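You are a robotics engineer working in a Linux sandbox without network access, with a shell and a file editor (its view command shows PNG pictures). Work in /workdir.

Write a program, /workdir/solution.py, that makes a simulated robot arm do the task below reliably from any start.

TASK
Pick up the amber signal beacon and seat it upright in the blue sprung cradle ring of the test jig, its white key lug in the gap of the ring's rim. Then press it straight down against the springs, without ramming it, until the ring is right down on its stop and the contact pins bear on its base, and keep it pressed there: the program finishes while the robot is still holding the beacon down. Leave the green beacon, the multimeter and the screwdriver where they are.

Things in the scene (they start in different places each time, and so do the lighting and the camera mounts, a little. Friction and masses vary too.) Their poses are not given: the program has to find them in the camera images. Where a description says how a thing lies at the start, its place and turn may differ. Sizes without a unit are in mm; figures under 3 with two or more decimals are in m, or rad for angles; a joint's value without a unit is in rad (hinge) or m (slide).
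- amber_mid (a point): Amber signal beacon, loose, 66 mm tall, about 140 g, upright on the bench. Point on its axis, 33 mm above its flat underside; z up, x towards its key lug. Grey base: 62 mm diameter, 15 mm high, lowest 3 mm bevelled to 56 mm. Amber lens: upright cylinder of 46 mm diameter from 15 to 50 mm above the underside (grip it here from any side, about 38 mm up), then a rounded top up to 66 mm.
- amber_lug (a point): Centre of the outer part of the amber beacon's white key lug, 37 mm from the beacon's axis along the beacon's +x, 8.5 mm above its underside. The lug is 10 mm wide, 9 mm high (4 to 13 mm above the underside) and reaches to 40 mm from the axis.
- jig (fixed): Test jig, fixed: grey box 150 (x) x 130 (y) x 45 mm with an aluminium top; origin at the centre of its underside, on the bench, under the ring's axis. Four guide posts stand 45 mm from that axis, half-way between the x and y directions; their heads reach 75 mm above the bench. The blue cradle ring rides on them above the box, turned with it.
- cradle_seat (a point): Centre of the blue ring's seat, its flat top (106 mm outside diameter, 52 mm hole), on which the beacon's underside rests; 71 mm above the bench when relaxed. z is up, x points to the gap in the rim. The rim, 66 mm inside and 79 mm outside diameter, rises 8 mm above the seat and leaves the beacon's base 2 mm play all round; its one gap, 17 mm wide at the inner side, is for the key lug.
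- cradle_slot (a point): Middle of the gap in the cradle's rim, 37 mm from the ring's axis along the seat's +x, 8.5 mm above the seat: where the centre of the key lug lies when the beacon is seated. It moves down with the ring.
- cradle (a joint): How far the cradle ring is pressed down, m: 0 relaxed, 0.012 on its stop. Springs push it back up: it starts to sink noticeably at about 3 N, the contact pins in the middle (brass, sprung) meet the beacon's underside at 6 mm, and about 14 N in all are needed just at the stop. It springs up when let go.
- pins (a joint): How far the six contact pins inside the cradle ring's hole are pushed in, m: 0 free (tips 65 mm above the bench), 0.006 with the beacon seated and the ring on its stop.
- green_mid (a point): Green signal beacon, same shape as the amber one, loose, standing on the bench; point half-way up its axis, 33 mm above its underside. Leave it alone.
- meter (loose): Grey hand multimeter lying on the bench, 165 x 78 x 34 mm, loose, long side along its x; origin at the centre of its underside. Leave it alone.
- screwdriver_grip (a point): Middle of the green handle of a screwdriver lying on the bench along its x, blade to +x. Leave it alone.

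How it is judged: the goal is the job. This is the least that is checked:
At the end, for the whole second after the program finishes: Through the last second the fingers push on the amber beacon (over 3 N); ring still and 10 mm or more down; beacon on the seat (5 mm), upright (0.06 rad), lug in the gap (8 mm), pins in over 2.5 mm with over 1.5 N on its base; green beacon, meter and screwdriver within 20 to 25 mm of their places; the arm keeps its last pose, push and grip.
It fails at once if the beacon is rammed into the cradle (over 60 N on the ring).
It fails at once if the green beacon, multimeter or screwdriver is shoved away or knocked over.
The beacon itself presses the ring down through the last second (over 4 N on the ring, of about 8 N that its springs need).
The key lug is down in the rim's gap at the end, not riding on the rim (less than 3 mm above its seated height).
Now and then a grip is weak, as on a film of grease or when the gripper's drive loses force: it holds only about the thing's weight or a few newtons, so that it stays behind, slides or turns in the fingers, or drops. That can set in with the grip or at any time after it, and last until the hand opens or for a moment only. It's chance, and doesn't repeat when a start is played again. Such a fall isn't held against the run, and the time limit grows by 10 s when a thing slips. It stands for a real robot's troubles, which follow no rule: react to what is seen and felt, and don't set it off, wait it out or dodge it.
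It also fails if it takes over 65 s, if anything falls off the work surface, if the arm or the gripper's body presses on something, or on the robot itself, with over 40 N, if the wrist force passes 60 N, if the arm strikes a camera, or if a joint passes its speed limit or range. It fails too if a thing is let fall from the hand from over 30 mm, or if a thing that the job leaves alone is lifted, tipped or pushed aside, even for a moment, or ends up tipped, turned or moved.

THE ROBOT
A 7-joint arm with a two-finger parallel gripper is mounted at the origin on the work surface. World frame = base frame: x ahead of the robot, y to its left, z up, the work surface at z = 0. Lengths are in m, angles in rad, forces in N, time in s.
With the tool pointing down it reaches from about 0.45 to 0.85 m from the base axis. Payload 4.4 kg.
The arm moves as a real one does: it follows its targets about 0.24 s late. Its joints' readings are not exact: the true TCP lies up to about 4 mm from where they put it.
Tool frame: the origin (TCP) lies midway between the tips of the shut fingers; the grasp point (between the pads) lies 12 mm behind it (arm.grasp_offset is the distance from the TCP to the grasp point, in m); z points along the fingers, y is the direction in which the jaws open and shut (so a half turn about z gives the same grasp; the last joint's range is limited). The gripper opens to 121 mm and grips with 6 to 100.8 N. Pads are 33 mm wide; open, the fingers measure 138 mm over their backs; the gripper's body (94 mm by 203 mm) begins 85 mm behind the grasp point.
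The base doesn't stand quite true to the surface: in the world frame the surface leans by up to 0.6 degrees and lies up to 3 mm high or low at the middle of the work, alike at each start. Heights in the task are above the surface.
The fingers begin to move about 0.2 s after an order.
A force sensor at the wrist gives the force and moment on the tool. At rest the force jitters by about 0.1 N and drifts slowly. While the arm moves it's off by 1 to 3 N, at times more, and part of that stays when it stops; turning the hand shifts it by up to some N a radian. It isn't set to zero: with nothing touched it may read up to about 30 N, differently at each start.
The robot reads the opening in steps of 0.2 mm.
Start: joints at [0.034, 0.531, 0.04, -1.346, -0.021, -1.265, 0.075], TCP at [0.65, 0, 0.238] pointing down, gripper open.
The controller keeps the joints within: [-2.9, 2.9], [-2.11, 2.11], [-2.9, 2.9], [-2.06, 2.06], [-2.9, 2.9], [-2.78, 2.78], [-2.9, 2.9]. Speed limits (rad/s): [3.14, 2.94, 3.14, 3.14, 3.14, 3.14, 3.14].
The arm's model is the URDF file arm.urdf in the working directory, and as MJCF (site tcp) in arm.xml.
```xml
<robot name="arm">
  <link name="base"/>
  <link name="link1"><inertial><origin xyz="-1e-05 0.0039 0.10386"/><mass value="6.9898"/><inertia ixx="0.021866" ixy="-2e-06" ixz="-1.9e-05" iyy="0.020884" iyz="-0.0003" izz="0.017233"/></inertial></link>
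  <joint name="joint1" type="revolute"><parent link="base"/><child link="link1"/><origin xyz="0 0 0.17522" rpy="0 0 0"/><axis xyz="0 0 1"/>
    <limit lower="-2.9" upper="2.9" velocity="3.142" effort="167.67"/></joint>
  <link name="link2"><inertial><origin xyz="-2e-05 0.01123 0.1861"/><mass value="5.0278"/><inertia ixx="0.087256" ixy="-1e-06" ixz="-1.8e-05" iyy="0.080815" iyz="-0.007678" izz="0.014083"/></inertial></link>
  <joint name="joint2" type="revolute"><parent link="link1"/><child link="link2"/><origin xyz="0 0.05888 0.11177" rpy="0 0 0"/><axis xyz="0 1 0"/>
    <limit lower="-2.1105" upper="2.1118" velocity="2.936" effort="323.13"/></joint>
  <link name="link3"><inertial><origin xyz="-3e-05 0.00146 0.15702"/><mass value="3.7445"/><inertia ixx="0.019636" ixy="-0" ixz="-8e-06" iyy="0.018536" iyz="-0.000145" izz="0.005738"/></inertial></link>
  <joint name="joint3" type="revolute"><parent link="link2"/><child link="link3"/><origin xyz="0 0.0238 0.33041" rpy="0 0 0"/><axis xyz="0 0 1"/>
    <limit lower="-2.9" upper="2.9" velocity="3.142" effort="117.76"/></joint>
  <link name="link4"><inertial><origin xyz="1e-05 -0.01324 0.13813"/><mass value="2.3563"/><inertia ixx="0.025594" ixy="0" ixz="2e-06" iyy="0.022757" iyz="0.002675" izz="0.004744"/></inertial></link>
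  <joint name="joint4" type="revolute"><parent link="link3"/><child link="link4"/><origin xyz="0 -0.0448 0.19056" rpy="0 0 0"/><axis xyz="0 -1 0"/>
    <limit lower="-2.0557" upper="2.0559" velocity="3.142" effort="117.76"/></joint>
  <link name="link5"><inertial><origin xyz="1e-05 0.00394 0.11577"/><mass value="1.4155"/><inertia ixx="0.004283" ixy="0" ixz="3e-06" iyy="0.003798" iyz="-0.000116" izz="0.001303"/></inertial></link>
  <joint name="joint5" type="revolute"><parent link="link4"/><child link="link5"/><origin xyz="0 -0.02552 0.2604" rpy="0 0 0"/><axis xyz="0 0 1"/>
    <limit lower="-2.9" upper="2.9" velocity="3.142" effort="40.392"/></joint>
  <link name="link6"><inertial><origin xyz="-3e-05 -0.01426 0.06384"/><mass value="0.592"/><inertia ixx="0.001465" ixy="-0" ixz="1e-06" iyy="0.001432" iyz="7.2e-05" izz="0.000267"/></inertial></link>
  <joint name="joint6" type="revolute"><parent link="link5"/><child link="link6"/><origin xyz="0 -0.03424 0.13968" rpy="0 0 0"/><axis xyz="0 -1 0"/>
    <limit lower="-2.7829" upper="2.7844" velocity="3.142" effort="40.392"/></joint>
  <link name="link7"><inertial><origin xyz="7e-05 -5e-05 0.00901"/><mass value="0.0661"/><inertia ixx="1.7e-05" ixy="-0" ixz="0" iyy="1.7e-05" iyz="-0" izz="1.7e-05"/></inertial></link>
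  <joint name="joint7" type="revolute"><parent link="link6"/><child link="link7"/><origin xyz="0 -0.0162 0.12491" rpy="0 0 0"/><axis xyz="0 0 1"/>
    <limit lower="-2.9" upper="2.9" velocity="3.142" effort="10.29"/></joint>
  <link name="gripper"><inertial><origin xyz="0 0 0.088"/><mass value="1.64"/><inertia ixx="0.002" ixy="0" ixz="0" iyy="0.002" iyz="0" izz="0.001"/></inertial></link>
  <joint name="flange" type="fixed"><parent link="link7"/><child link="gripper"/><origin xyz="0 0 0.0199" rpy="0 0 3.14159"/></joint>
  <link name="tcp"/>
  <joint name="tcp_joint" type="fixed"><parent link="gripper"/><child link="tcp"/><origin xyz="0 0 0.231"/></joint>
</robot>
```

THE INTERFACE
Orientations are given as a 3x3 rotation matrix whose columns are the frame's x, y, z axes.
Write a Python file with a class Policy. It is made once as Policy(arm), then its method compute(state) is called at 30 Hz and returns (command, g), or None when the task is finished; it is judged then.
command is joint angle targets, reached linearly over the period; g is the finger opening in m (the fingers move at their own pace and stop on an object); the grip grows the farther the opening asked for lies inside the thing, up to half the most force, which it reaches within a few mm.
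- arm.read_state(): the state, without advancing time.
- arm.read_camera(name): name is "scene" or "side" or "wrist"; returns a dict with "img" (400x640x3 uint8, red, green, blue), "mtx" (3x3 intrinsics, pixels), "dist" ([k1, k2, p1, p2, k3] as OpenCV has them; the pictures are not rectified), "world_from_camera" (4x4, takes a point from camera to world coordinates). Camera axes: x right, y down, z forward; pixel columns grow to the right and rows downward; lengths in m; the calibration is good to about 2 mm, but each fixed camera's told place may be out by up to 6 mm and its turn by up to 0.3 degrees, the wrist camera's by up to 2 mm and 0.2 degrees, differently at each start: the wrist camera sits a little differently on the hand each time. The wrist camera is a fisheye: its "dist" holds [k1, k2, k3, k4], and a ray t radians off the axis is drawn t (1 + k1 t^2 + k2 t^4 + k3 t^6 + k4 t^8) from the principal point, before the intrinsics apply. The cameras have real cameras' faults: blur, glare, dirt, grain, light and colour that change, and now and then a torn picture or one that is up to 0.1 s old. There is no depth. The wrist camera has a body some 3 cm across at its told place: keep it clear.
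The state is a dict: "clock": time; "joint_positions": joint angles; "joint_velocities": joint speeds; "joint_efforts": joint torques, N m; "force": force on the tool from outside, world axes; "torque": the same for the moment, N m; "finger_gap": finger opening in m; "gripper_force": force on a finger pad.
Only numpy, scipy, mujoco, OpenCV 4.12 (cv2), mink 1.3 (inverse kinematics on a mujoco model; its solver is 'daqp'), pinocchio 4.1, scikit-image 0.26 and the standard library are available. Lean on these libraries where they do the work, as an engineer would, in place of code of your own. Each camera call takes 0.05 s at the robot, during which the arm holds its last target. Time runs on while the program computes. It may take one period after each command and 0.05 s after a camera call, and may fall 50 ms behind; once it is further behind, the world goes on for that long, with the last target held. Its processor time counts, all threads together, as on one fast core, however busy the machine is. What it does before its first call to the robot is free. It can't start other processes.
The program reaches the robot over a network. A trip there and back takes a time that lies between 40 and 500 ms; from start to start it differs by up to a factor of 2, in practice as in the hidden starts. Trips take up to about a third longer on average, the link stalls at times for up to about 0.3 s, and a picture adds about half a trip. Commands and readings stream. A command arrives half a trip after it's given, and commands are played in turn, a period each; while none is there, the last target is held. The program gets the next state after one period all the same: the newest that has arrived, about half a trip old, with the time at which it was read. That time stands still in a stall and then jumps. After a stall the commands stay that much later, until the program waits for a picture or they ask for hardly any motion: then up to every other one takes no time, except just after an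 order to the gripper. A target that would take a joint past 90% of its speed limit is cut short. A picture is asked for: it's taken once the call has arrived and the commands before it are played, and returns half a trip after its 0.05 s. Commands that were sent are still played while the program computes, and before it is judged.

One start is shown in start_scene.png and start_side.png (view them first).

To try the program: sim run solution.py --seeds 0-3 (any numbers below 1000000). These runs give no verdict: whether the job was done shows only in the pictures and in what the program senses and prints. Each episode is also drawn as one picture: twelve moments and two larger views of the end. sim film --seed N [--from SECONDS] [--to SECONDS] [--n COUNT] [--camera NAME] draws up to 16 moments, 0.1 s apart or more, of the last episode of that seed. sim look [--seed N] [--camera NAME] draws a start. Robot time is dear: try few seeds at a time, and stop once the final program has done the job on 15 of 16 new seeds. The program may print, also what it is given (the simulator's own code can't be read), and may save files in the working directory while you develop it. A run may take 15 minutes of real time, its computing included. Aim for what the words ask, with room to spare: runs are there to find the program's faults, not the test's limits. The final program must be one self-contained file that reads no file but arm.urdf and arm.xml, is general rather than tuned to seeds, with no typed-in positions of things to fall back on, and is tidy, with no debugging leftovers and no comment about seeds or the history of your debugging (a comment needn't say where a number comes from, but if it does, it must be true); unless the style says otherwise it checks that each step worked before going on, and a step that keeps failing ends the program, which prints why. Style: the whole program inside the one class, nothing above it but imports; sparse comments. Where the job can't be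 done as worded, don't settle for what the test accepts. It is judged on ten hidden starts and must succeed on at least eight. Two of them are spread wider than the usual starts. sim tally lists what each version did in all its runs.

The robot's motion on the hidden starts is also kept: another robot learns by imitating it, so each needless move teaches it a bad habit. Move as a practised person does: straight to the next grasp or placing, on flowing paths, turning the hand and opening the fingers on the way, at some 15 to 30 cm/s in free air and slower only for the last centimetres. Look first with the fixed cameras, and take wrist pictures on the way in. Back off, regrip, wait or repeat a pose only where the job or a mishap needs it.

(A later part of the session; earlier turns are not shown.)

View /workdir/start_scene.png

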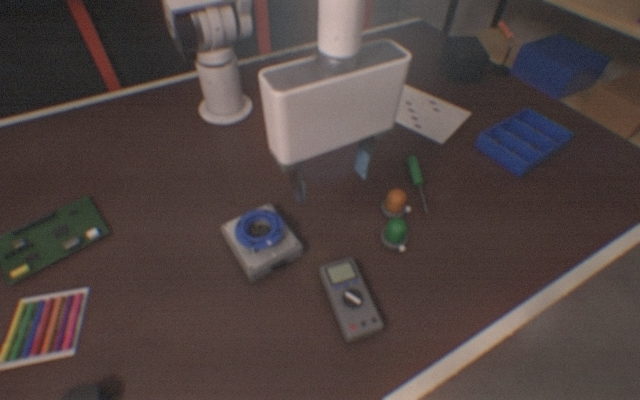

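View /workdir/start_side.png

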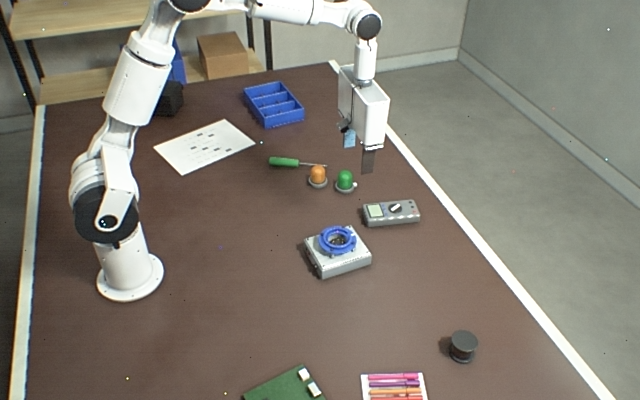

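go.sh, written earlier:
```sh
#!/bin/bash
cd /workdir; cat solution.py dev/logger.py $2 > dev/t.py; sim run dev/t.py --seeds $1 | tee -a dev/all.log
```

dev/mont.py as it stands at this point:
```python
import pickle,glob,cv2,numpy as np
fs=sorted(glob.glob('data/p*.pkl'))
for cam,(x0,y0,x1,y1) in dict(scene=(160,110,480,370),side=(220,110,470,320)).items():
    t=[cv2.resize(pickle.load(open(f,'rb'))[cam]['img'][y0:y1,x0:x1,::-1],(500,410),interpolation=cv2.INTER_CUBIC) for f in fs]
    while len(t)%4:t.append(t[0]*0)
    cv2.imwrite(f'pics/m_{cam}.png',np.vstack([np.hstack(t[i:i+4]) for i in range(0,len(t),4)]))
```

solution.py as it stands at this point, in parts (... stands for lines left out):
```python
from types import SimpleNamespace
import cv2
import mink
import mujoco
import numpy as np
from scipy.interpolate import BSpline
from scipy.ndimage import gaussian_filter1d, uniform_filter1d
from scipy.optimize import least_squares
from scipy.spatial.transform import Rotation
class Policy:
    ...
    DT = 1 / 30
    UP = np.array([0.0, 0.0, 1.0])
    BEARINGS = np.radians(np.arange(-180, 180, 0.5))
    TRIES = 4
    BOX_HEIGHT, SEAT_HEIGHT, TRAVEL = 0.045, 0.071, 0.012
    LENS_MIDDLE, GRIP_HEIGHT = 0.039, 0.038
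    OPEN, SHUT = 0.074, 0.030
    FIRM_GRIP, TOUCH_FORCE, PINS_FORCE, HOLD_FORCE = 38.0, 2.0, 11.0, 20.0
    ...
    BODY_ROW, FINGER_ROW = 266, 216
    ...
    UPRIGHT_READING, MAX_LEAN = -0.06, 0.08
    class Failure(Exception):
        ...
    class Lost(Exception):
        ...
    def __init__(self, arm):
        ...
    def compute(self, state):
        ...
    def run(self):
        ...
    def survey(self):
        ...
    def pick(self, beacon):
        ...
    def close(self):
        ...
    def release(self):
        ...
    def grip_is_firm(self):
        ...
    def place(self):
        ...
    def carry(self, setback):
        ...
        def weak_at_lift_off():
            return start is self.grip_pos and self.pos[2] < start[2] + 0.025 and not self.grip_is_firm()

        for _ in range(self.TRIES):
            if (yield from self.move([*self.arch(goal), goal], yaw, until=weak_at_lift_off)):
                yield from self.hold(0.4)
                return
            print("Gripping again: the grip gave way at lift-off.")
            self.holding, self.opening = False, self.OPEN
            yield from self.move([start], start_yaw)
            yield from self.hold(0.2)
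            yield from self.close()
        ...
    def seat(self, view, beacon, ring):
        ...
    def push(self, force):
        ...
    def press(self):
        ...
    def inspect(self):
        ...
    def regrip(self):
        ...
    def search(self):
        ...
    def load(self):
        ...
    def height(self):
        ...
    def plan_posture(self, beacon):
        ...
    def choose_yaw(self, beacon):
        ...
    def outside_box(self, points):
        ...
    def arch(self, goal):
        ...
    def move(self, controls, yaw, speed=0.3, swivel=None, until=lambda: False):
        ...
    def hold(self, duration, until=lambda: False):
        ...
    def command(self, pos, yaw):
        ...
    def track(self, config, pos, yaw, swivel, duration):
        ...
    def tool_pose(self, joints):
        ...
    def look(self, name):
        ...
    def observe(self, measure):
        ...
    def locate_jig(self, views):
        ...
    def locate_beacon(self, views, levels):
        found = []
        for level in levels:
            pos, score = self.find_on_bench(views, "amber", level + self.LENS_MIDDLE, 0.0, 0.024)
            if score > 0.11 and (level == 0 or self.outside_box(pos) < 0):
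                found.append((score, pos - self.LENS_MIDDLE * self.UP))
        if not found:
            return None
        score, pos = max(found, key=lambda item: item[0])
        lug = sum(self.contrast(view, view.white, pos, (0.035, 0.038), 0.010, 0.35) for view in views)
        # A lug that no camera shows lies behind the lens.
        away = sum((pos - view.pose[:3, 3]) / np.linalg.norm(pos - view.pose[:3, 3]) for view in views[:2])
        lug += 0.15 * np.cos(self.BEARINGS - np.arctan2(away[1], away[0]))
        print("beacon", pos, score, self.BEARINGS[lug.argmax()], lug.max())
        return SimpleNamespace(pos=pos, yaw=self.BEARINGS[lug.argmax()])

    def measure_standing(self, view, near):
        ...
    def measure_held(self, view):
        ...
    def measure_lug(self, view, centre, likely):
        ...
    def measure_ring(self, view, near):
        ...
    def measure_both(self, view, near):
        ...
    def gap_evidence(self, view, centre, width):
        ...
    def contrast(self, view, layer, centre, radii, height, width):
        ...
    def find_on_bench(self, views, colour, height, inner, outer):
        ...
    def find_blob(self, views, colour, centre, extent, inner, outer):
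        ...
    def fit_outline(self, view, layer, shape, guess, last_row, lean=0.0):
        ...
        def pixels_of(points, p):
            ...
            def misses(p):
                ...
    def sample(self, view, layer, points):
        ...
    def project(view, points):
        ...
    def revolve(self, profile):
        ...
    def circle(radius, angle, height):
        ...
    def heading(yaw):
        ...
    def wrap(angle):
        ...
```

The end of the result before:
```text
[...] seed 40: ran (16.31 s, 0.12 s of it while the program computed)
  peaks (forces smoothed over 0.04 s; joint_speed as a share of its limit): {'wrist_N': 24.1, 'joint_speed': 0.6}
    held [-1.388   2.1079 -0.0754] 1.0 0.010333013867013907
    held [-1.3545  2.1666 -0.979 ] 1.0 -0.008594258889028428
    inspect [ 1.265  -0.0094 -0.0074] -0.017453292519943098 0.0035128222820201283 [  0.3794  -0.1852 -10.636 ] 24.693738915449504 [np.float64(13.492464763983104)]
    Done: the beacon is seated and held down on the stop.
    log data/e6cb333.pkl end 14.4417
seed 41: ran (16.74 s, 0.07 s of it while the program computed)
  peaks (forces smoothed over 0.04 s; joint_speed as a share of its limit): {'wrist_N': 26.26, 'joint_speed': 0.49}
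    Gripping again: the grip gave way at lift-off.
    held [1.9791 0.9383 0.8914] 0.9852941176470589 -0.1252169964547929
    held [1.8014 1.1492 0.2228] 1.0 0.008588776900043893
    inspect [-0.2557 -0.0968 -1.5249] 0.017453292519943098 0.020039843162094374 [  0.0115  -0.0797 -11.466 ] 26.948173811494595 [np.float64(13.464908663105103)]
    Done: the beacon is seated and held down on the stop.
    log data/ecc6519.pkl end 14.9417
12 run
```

```bash
cd /workdir; for f in 416b8a cc6519; do python - <<E
import pickle,numpy as np
np.set_printoptions(precision=1,suppress=True)
tr=pickle.load(open('data/e$f.pkl','rb'))['tr']
i=[k for k,t in enumerate(tr) if t[0]['gripper_force']>30][0];g=tr[i][1]
for st,pos,yaw,op,m in tr[i-6:i+60:2]: print('%.2f'%st['clock'],(pos-g)*1e3,(m-g)*1e3,st['force'],'%.0f %.1f %.1f'%(op*1e3,st['finger_gap']*1e3,st['gripper_force']))
E
echo; done; ls -t pics | head -3
```

```bash
cd /workdir; cp $(ls -t pics/film_*_41.png | head -1) pics/b.png
```

View /workdir/pics/b.png

```text
4.38 [ 0.   0.  -0.3] [-0.1 -0.   1.8] [-9.2  4.   7.4] 30 73.3 0.0
4.46 [ 0.   0.  -0.3] [0.3 0.  1.3] [-9.3  4.1  7.8] 30 65.0 0.0
4.53 [ 0.   0.  -0.3] [0.4 0.  1. ] [-9.1  4.5  7.7] 30 54.8 0.0
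4.59 [0. 0. 0.] [0.5 0.1 0.7] [-10.9   4.8  13.5] 30 45.3 50.7
4.65 [-0.  -0.   2.6] [0.5 0.1 0.7] [-10.8   4.5  16.1] 30 45.1 50.4
4.72 [-0.  -0.   7.6] [0.5 0.1 0.7] [-10.7   4.4  15.8] 30 45.1 50.4
4.79 [-0.1 -0.2 14.9] [0.5 0.1 0.7] [-9.6  4.7  9.7] 30 45.3 42.4
4.86 [-0.  -0.1 13. ] [0.5 0.1 0.4] [-9.3  4.1  8.6] 74 45.3 29.0
4.92 [-0.  -0.1  8.5] [0.4 0.1 0.2] [-8.8  4.5  9.8] 74 45.3 28.4
4.98 [-0.  -0.   3.6] [0.4 0.1 0.2] [-8.9  4.6  8.4] 74 45.3 28.4
5.06 [-0.  -0.   0.2] [-0.7 -0.2  1. ] [-9.3  3.9  5. ] 74 45.3 28.4
5.12 [ 0.   0.  -0.3] [-1.6 -0.4  3.7] [-9.6  4.   6.1] 74 45.3 28.4
5.19 [ 0.   0.  -0.3] [-0.9 -0.2  7.4] [-9.1  4.   6.6] 74 45.3 28.4
5.26 [ 0.   0.  -0.3] [0.2 0.  9.5] [-8.7  4.2  8.4] 74 46.4 0.0
5.33 [ 0.   0.  -0.3] [0.3 0.1 9.4] [-9.1  3.8  8.4] 30 54.2 0.0
5.39 [ 0.   0.  -0.3] [1.  0.3 7.5] [-8.9  4.3  8.6] 30 64.4 0.0
5.46 [ 0.   0.  -0.3] [0.8 0.4 4.7] [-8.3  3.3  8. ] 30 71.6 0.0
5.52 [ 0.   0.  -0.3] [0.2 0.3 2.6] [-8.8  3.7  7.4] 30 73.3 0.0
5.59 [ 0.   0.  -0.3] [-0.2  0.1  1. ] [-9.1  4.5  7.6] 30 73.9 0.0
5.65 [ 0.   0.  -0.3] [-0.2  0.1  0.4] [-9.   4.2  7.8] 30 73.9 0.0
5.72 [ 0.   0.  -0.3] [-0.1  0.1  0.1] [-9.   4.2  7.8] 30 73.9 0.0
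5.79 [ 0.   0.  -0.3] [0.  0.2 0. ] [-9.   4.2  7.8] 30 69.5 0.0
5.86 [ 0.   0.  -0.3] [ 0.1  0.1 -0. ] [-9.   4.2  7.9] 30 60.1 0.0
5.92 [ 0.   0.  -0.3] [ 0.   0.1 -0.1] [-10.9   3.6   8.1] 30 49.4 0.1
5.98 [-0. -0.  1.] [ 0.1  0.1 -0.1] [-9.5  4.7 10.3] 30 45.1 50.4
6.03 [-0.  -0.   4.8] [ 0.   0.1 -0.1] [-9.2  4.6 10. ] 30 45.1 50.4
6.12 [-0.  -0.1 11. ] [ 0.   0.1 -0.1] [-9.4  4.6 10.1] 30 45.1 50.4
6.19 [-0.1 -0.3 19.3] [ 0.   0.1 -0.1] [-9.3  4.6 10.6] 30 45.1 50.4
6.23 [-0.2 -0.7 29.6] [ 0.   0.1 -0.1] [-9.5  4.7 11.8] 30 45.1 50.4
6.33 [-0.5 -1.6 41.6] [ 0.1  0.1 -0.1] [-9.6  4.1 11.7] 30 45.1 50.4
6.39 [-1.1 -3.3 55.1] [-0.2  0.   0.1] [-8.5  4.1  5.8] 30 45.1 50.4
6.46 [-2.1 -6.4 69.8] [-1.3 -0.3  1.9] [-9.4  4.1  4.8] 30 45.1 50.4
6.52 [ -3.9 -11.8  85.1] [-1.6 -0.4  5.3] [-8.6  4.3  4.3] 30 45.1 50.4

5.28 [ 0.   0.  -0.2] [-0.   0.3  2.1] [-2.4  1.   5.1] 30 72.8 0.0
5.34 [ 0.   0.  -0.2] [0.2 0.3 1.5] [-2.6  1.   5. ] 30 65.0 0.0
5.41 [ 0.   0.  -0.2] [0.3 0.2 1.1] [-2.7  1.1  4.9] 30 54.8 0.0
5.48 [0. 0. 0.] [0.4 0.2 0.8] [-4.3  1.1 12.5] 30 45.1 50.4
5.55 [-0.  -0.   1.9] [0.4 0.2 0.8] [-4.4  1.1 14.1] 30 45.1 50.4
5.60 [-0.  -0.   5.7] [0.4 0.2 0.8] [-4.4  1.2 14. ] 30 45.1 50.4
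5.67 [-0.  -0.1  7.9] [0.5 0.2 0.7] [-2.5  1.1  5.1] 74 45.3 28.2
5.74 [-0.  -0.1  6. ] [0.5 0.2 0.5] [-2.5  1.4  5.8] 74 45.4 8.1
5.81 [-0.  -0.   3.3] [0.4 0.2 0.2] [-2.2  1.4  5.6] 74 45.4 7.4
5.88 [-0.  -0.   0.8] [0.4 0.1 0.1] [-2.5  1.2  5.5] 74 45.4 7.3
5.94 [ 0.   0.  -0.2] [ 0.2 -0.1  0.2] [-1.7  1.4  4.1] 74 45.4 7.3
6.00 [ 0.   0.  -0.2] [-0.6 -0.6  1.1] [-1.9  1.   4. ] 74 45.4 7.3
6.08 [ 0.   0.  -0.2] [-0.8 -0.8  3.4] [-2.4  1.1  4.7] 74 45.4 7.3
6.14 [ 0.   0.  -0.2] [-0.3 -0.6  4.6] [-2.4  1.   5.5] 74 46.7 0.0
6.21 [ 0.   0.  -0.2] [-0.1 -0.6  4.7] [-2.8  0.7  5.3] 30 54.4 0.0
6.28 [ 0.   0.  -0.2] [ 0.3 -0.3  4.1] [-2.9  1.2  5.3] 30 64.7 0.0
6.34 [ 0.   0.  -0.2] [0.7 0.  2.9] [-2.4  1.5  5.3] 30 71.6 0.0
6.41 [ 0.   0.  -0.2] [0.7 0.  1.7] [-2.8  1.1  5.1] 30 73.5 0.0
6.48 [ 0.   0.  -0.2] [ 0.4 -0.1  0.8] [-2.3  0.6  5. ] 30 73.9 0.0
6.54 [ 0.   0.  -0.2] [ 0.2 -0.1  0.4] [-2.3  0.8  5.1] 30 73.9 0.0
6.59 [ 0.   0.  -0.2] [ 0.2 -0.2  0.2] [-2.1  1.2  4.9] 30 73.9 0.0
6.67 [ 0.   0.  -0.2] [ 0.2 -0.2  0. ] [-2.3  0.9  5.1] 30 69.5 0.0
6.73 [ 0.   0.  -0.2] [ 0.2 -0.2 -0. ] [-2.3  1.   5.1] 30 61.3 0.0
6.80 [ 0.   0.  -0.2] [ 0.2 -0.2 -0.1] [-2.4  0.8  5. ] 30 50.8 0.0
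6.88 [0. 0. 0.] [ 0.2 -0.2 -0.1] [-2.8  1.2  6.8] 30 45.1 50.4
6.94 [-0.  -0.   1.9] [ 0.2 -0.2 -0.1] [-2.4  1.1  6.5] 30 45.1 50.4
7.00 [-0.  -0.   5.7] [ 0.2 -0.1 -0.1] [-2.6  1.   6.5] 30 45.1 50.4
7.08 [-0.  -0.1 11.1] [ 0.2 -0.2 -0.1] [-2.5  1.   6.4] 30 45.1 50.4
7.14 [-0.  -0.4 18.2] [ 0.2 -0.2 -0.1] [-2.6  1.   6.5] 30 45.1 50.4
7.21 [-0.  -0.9 26.9] [ 0.2 -0.2 -0.1] [-2.9  1.1  8. ] 30 45.1 50.4
7.28 [-0.1 -1.9 36.9] [ 0.2 -0.2 -0.1] [-2.6  1.1  8. ] 30 45.1 50.4
7.33 [-0.2 -3.7 48.1] [ 0.1 -0.2 -0. ] [-2.1  1.   2.9] 30 45.1 50.4
7.39 [-0.3 -6.7 60.4] [-0.5 -0.6  0.6] [-2.   0.9  3.1] 30 45.1 50.4

film_46_41.png
film_46_40.png
film_46_39.png
```

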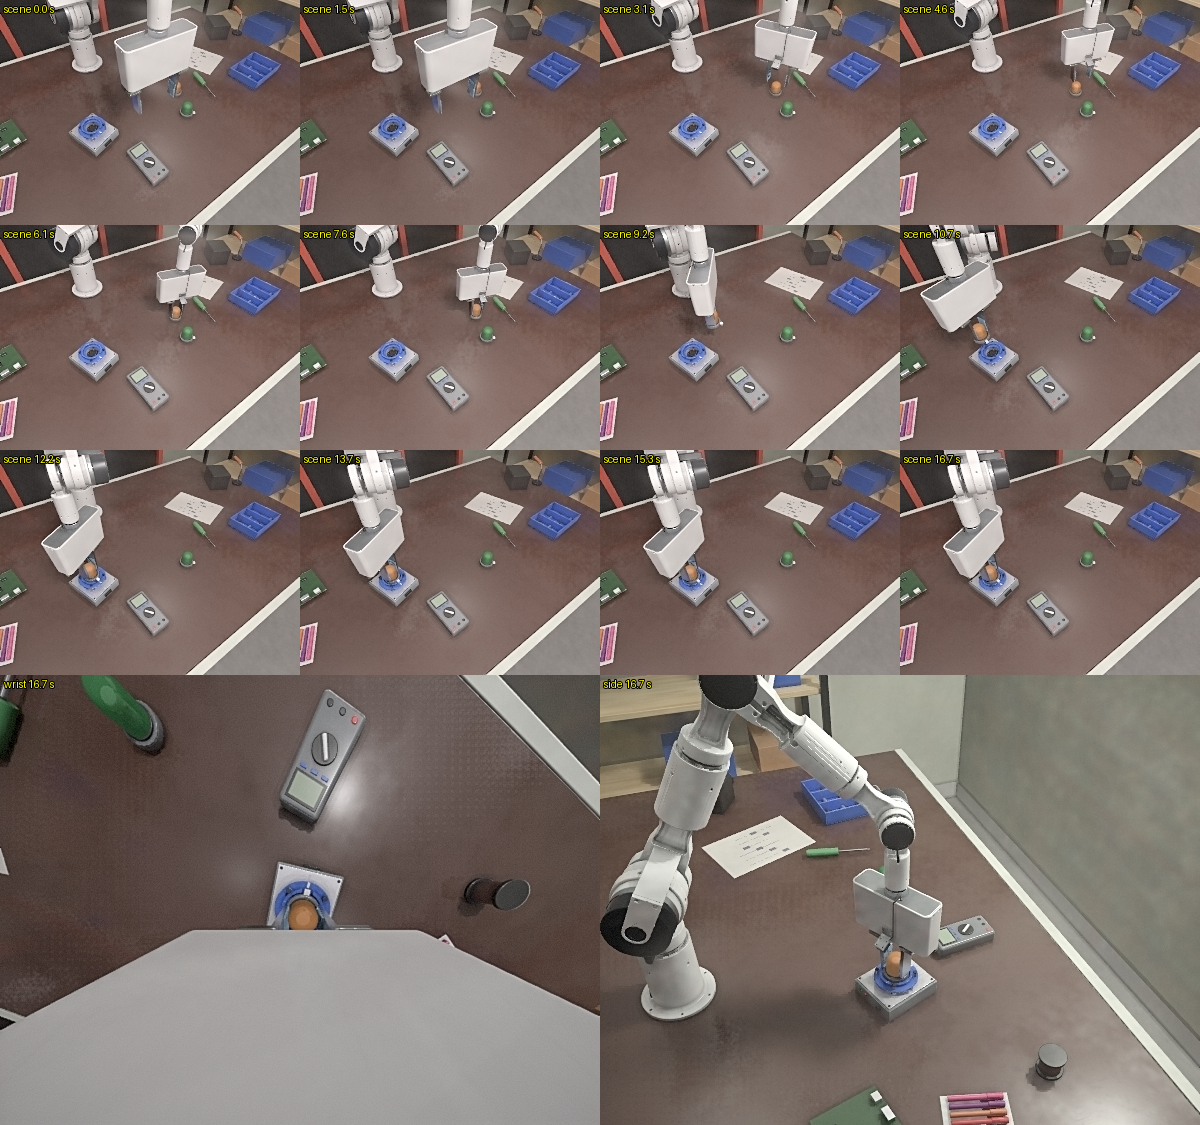

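```bash
cd /workdir; python - <<'E'
s=open('solution.py').read()
def R(a,b):
    global s
    assert s.count(a)==1,a
    s=s.replace(a,b)
R('''            yield from self.move([start], start_yaw)
            yield from self.hold(0.2)
''','''            yield from self.move([start], start_yaw)
            yield from self.release()
''')
R("score > 0.11","score > 0.09")
open('solution.py','w').write(s)
E
cat > dev/kin.py <<'E'
import sys;sys.path.insert(0,'.')
import pickle,glob,numpy as np
from types import SimpleNamespace as N
from solution import Policy
np.set_printoptions(precision=2,suppress=True,linewidth=200)
d=pickle.load(open(sorted(glob.glob('data/p*.pkl'))[0],'rb'))
class A:
    grasp_offset=.012
    def read_state(s): return dict(d['st'],finger_gap=.045,gripper_force=50)
    def read_camera(s,n): return d[n]
rng=np.random.default_rng(0);bad=0
for it in range(150):
    P=Policy(A());rb,rj=rng.uniform(.41,.82),rng.uniform(.39,.78)
    b=N(pos=rb*P.heading(rng.uniform(0,.75)),yaw=rng.uniform(-3.14,3.14));P.jig=N(pos=rj*P.heading(rng.uniform(-.7,.1))+[0,0,.071],yaw=rng.uniform(-1.2,1.2) if it%3 else rng.uniform(-3.14,3.14))
    P.green=b.pos+.1*P.heading(rng.uniform(-3,3));P.observe=lambda m:b
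    Q=[];E=[]
    def go(g):
        for q,_ in g:
            T=P.tool_pose(q);Q.append(q);E.append([np.linalg.norm(T[:3,3]-P.pos)*1e3,abs(P.wrap(np.arctan2(T[1,0],T[0,0])-P.yaw))*1e3,np.hypot(*T[:2,2])*1e3])
    try:
        go(P.pick(b));e1=E[-1];go(P.carry(.035));e2=E[-1];go(P.move([P.jig.pos+[0,0,.045]],P.yaw,.15));go(P.move([P.jig.pos+[0,0,.01]],P.yaw,.03))
    except P.Failure as f: print(rb,rj,f);continue
    v=abs(np.diff(Q,axis=0)).max(0)*30;E=np.array(E)
    if E.max()>1.5 or v.max()>2.3 or abs(P.lug_in_hand)>.61: bad+=1;print('%.2f %.2f lug %.2f jig %.2f inh %.2f'%(rb,rj,b.yaw,P.jig.yaw,P.lug_in_hand),E.max(0),np.array(e1),E[-1],v,abs(np.array(Q)[:,6]).max())
print(bad)
E
python dev/kin.py
cat > dev/inj.py <<'E'


_Logged = Policy
class Policy(_Logged):
    MODE = '@@'
    def seat(self, view, beacon, ring):
        if not hasattr(self, '_once'):
            self._once = True
            if self.MODE == 'off': beacon.pos = beacon.pos + [0.007, 0.002, 0]
            if self.MODE == 'yaw': beacon.yaw += 0.25
            if self.MODE == 'hoverdrop':
                self.opening = 0.06; self.holding = False
                yield from self.hold(0.3)
                self.opening = self.SHUT; self.holding = True
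        return (yield from super().seat(view, beacon, ring))
    def push(self, f):
        if self.MODE == 'slide' and f > 10: self.opening = 0.0459
        return (yield from super().push(f))
    def compute(self, state):
        if self.MODE == 'drop' and self.holding and self.pos[2] > 0.13 and not hasattr(self, '_t'): self._t = state['clock']
        c = super().compute(state)
        if c and hasattr(self, '_t') and self._t + .3 < state['clock'] < self._t + 0.45: c = (c[0], 0.05)
        return c
E
for m in off:50 yaw:51 slide:52 drop:53; do sed "s/@@/${m%:*}/" dev/inj.py > dev/inj_.py; echo == $m; dev/go.sh ${m#*:} dev/inj_.py | grep -v -E "^    (jig|ring|  loose)|printed"; done
```

```text
0.48 0.55 lug -2.39 jig 0.78 inh -0.34 [0.21 0.18 0.67] [0. 0. 0.] [0. 0. 0.] [0.68 0.33 0.42 0.48 0.23 0.48 2.4 ] 2.376002407582431
0.52 0.76 lug -1.98 jig 1.46 inh -0.33 [0.26 0.25 0.69] [0. 0. 0.] [0. 0. 0.] [0.43 0.32 0.12 0.6  0.07 0.5  2.32] 2.258107571959885
0.42 0.46 lug -3.04 jig -0.74 inh -0.34 [0.31 0.3  0.91] [0. 0. 0.] [0. 0. 0.] [0.75 0.52 0.38 0.31 0.65 0.4  2.34] 2.86
3
== off:50
seed 50: ran (20.31 s, 0.19 s of it while the program computed)
  peaks (forces smoothed over 0.04 s; joint_speed as a share of its limit): {'wrist_N': 23.54, 'joint_speed': 0.25}
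    beacon [0.596 0.231 0.   ] 0.3014379 0.07853981633974483 0.5626718
    standing [ 0.6028  0.2261 -0.    ] 0.9 0.03490658503988659
    held [-0.3076 -1.1569 -3.1188] 0.9090909090909091 0.009131649844890344
    held [-1.6079 -1.7568 -5.2511] 0.8939393939393939 0.00835773706274745
    inspect [-6.5885 -1.4396  5.1257] 0.0 0.07267917409074964 [ 1.4838  0.2798 -4.0968] 22.314964888533762 [np.float64(8.727901016604743)]
    The beacon is not seated: it is off the ring's centre.
    held [-0.6603 -1.3481 -3.1034] 0.9242424242424242 -0.008083505041526884
    held [-2.7693 -2.2924 -6.2704] 0.9393939393939394 0.008390030574083163
    inspect [-2.1227 -0.6288 -3.9655] 0.008726646259971549 0.026481923800291234 [  0.2231   0.0213 -10.5239] 23.954336515710068 [np.float64(13.103964043955823)]
    Done: the beacon is seated and held down on the stop.
    log data/e02ffe8.pkl end 18.5
seed 50 drawn, picture: /workdir/pics/film_47_50.png
1 run
== yaw:51
seed 51: ran (19.83 s, 0.13 s of it while the program computed)
  peaks (forces smoothed over 0.04 s; joint_speed as a share of its limit): {'wrist_N': 22.69, 'joint_speed': 0.26}
    beacon [0.416 0.171 0.   ] 0.30605596 -0.47123889803846897 0.5901377
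    standing [ 0.4265  0.171  -0.0038] 1.0 -0.5148721293383273
    held [-0.7972  1.3397 -2.582 ] 1.0 0.000723029124758412
    held [-0.3379  1.4779 -2.8699] 0.9848484848484849 -0.2629156935671686
    inspect [0.3581 0.5251 0.7469] -0.2617993877991496 -0.06132645205766009 [ 0.0063  0.1229 -9.9953] 22.521794529694393 [np.float64(11.49813570109097)]
    The beacon is not seated: its lug is beside the gap.
    held [-0.4172  1.6297 -2.5305] 0.9846153846153847 -0.2701094762729763
    held [-1.4278  1.0365 -3.7713] 0.9545454545454546 0.01710755396689434
    inspect [ 0.9657 -0.8047 -2.207 ] 0.02617993877991509 0.02860289236903201 [  0.442   -0.1781 -11.7688] 23.40992268112464 [np.float64(13.066070985395523)]
    Done: the beacon is seated and held down on the stop.
    log data/e307def.pkl end 18.1333
seed 51 drawn, picture: /workdir/pics/film_48_51.png
1 run
== slide:52
seed 52: ran (17.25 s, 0.07 s of it while the program computed)
  peaks (forces smoothed over 0.04 s; joint_speed as a share of its limit): {'wrist_N': 24.92, 'joint_speed': 0.59}
    beacon [0.563 0.288 0.   ] 0.32502183 -2.007128639793479 0.7068011
    standing [ 0.5608  0.2891 -0.0028] 1.0 -2.076941809873252
    Gripping again: the grip gave way at lift-off.
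    held [ 1.3733  0.1595 -0.6369] 1.0 0.16721035459303968
    held [-0.8667  0.6099  7.9002] 0.9838709677419355 0.00902666616850567
    inspect [-1.9568  0.0727  0.8659] 0.0 0.0653148693628177 [  0.0814  -0.2148 -19.3311] 25.61695163856269 [np.float64(13.35343495352622)]
    Done: the beacon is seated and held down on the stop.
    log data/e36481b.pkl end 15.4417
seed 52 drawn, picture: /workdir/pics/film_49_52.png
1 run
== drop:53
seed 53: ran (43.95 s, 0.45 s of it while the program computed)
  peaks (forces smoothed over 0.04 s; joint_speed as a share of its limit): {'wrist_N': 19.88, 'joint_speed': 0.66}
    beacon [0.53  0.207 0.   ] 0.24600302 2.6965336943312392 0.9061003
    standing [ 0.5237  0.2037 -0.0015] 1.0 2.670353755551324
    Looking for the beacon again: it slipped out of the fingers.
    beacon [ 0.617 -0.03   0.   ] 0.33045423 2.4347343065320897 0.4291051
    standing [ 0.6151 -0.0277 -0.0078] 0.6333333333333333 -2.8361600344907854
    standing [ 0.615  -0.0279 -0.0081] 0.7222222222222222 -2.8361600344907854
    Gripping again: the grip is weak.
    held [-8.1128 -9.364   1.9188] 0.7647058823529411 -0.3017951902281588
    held [-12.5551 -24.8815 -12.2604] 0.847457627118644 0.2945484025681995
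    inspect [ -5.5637 -12.2237 -21.4791] 0.2879793265790642 0.3799660512020146 [  1.2101  -0.1575 -15.4914] 19.456629388332175 [np.float64(17.06144183809041)]
    The beacon is not seated: it is off the ring's centre.
    held [-10.3892 -20.9109  -8.262 ] 0.7678571428571429 0.17498974384070287
    Gripping again in the ring: the beacon is not held squarely and firmly.
    standing [ 0.5739 -0.134   0.0624] 0.875 0.22689280275926285
    Looking for the beacon again: it did not settle in the ring.
    beacon [ 0.575 -0.135  0.045] 0.24393414 0.2181661564992912 0.5681842
    standing [ 0.5724 -0.1363  0.0418] 0.4666666666666667 -2.260201381332657
    standing [ 0.5726 -0.1356  0.0427] 0.5 0.17453292519943295
    standing [ 0.5724 -0.1354  0.0429] 0.4888888888888889 -2.251474735072685
    Looking for the beacon again: it is not standing under the hand.
    beacon [ 0.575 -0.132  0.045] 0.28136298 -2.260201381332657 0.63297904
    standing [ 0.5751 -0.1351  0.0391] 0.6222222222222222 -2.6965336943312392
    standing [ 0.575  -0.136   0.0408] 0.6222222222222222 -2.7576202181510405
    standing [ 0.575  -0.1356  0.0402] 0.6222222222222222 -2.670353755551324
    Looking for the beacon again: it is not standing under the hand.
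    beacon [ 0.578 -0.132  0.045] 0.1990171 0.22689280275926285 0.7653402
    Stopped: the beacon was lost too many times.
    log data/e89c055.pkl end 41.7167
seed 53 drawn, picture: /workdir/pics/film_50_53.png
1 run
```

```bash
cd /workdir; python - <<'E'
import pickle,cv2,numpy as np
r=[]
for f in ('89c055','02ffe8','307def','36481b'):
    L=pickle.load(open(f'data/e{f}.pkl','rb'));W=[s for s in L['shots'] if s[0]=='wrist'][1:][:8 if f=='89c055' else 5]
    if f!='89c055':W=W[-3:]
    r+=[cv2.resize(w[1]['img'][145:275,250:380,::-1],None,fx=3,fy=3,interpolation=cv2.INTER_CUBIC) for w in W]
while len(r)%5:r.append(r[0]*0)
cv2.imwrite('pics/a.png',np.vstack([np.hstack(r[i:i+5]) for i in range(0,len(r),5)]))
E
```

View /workdir/pics/a.png

View /workdir/pics/film_50_53.png

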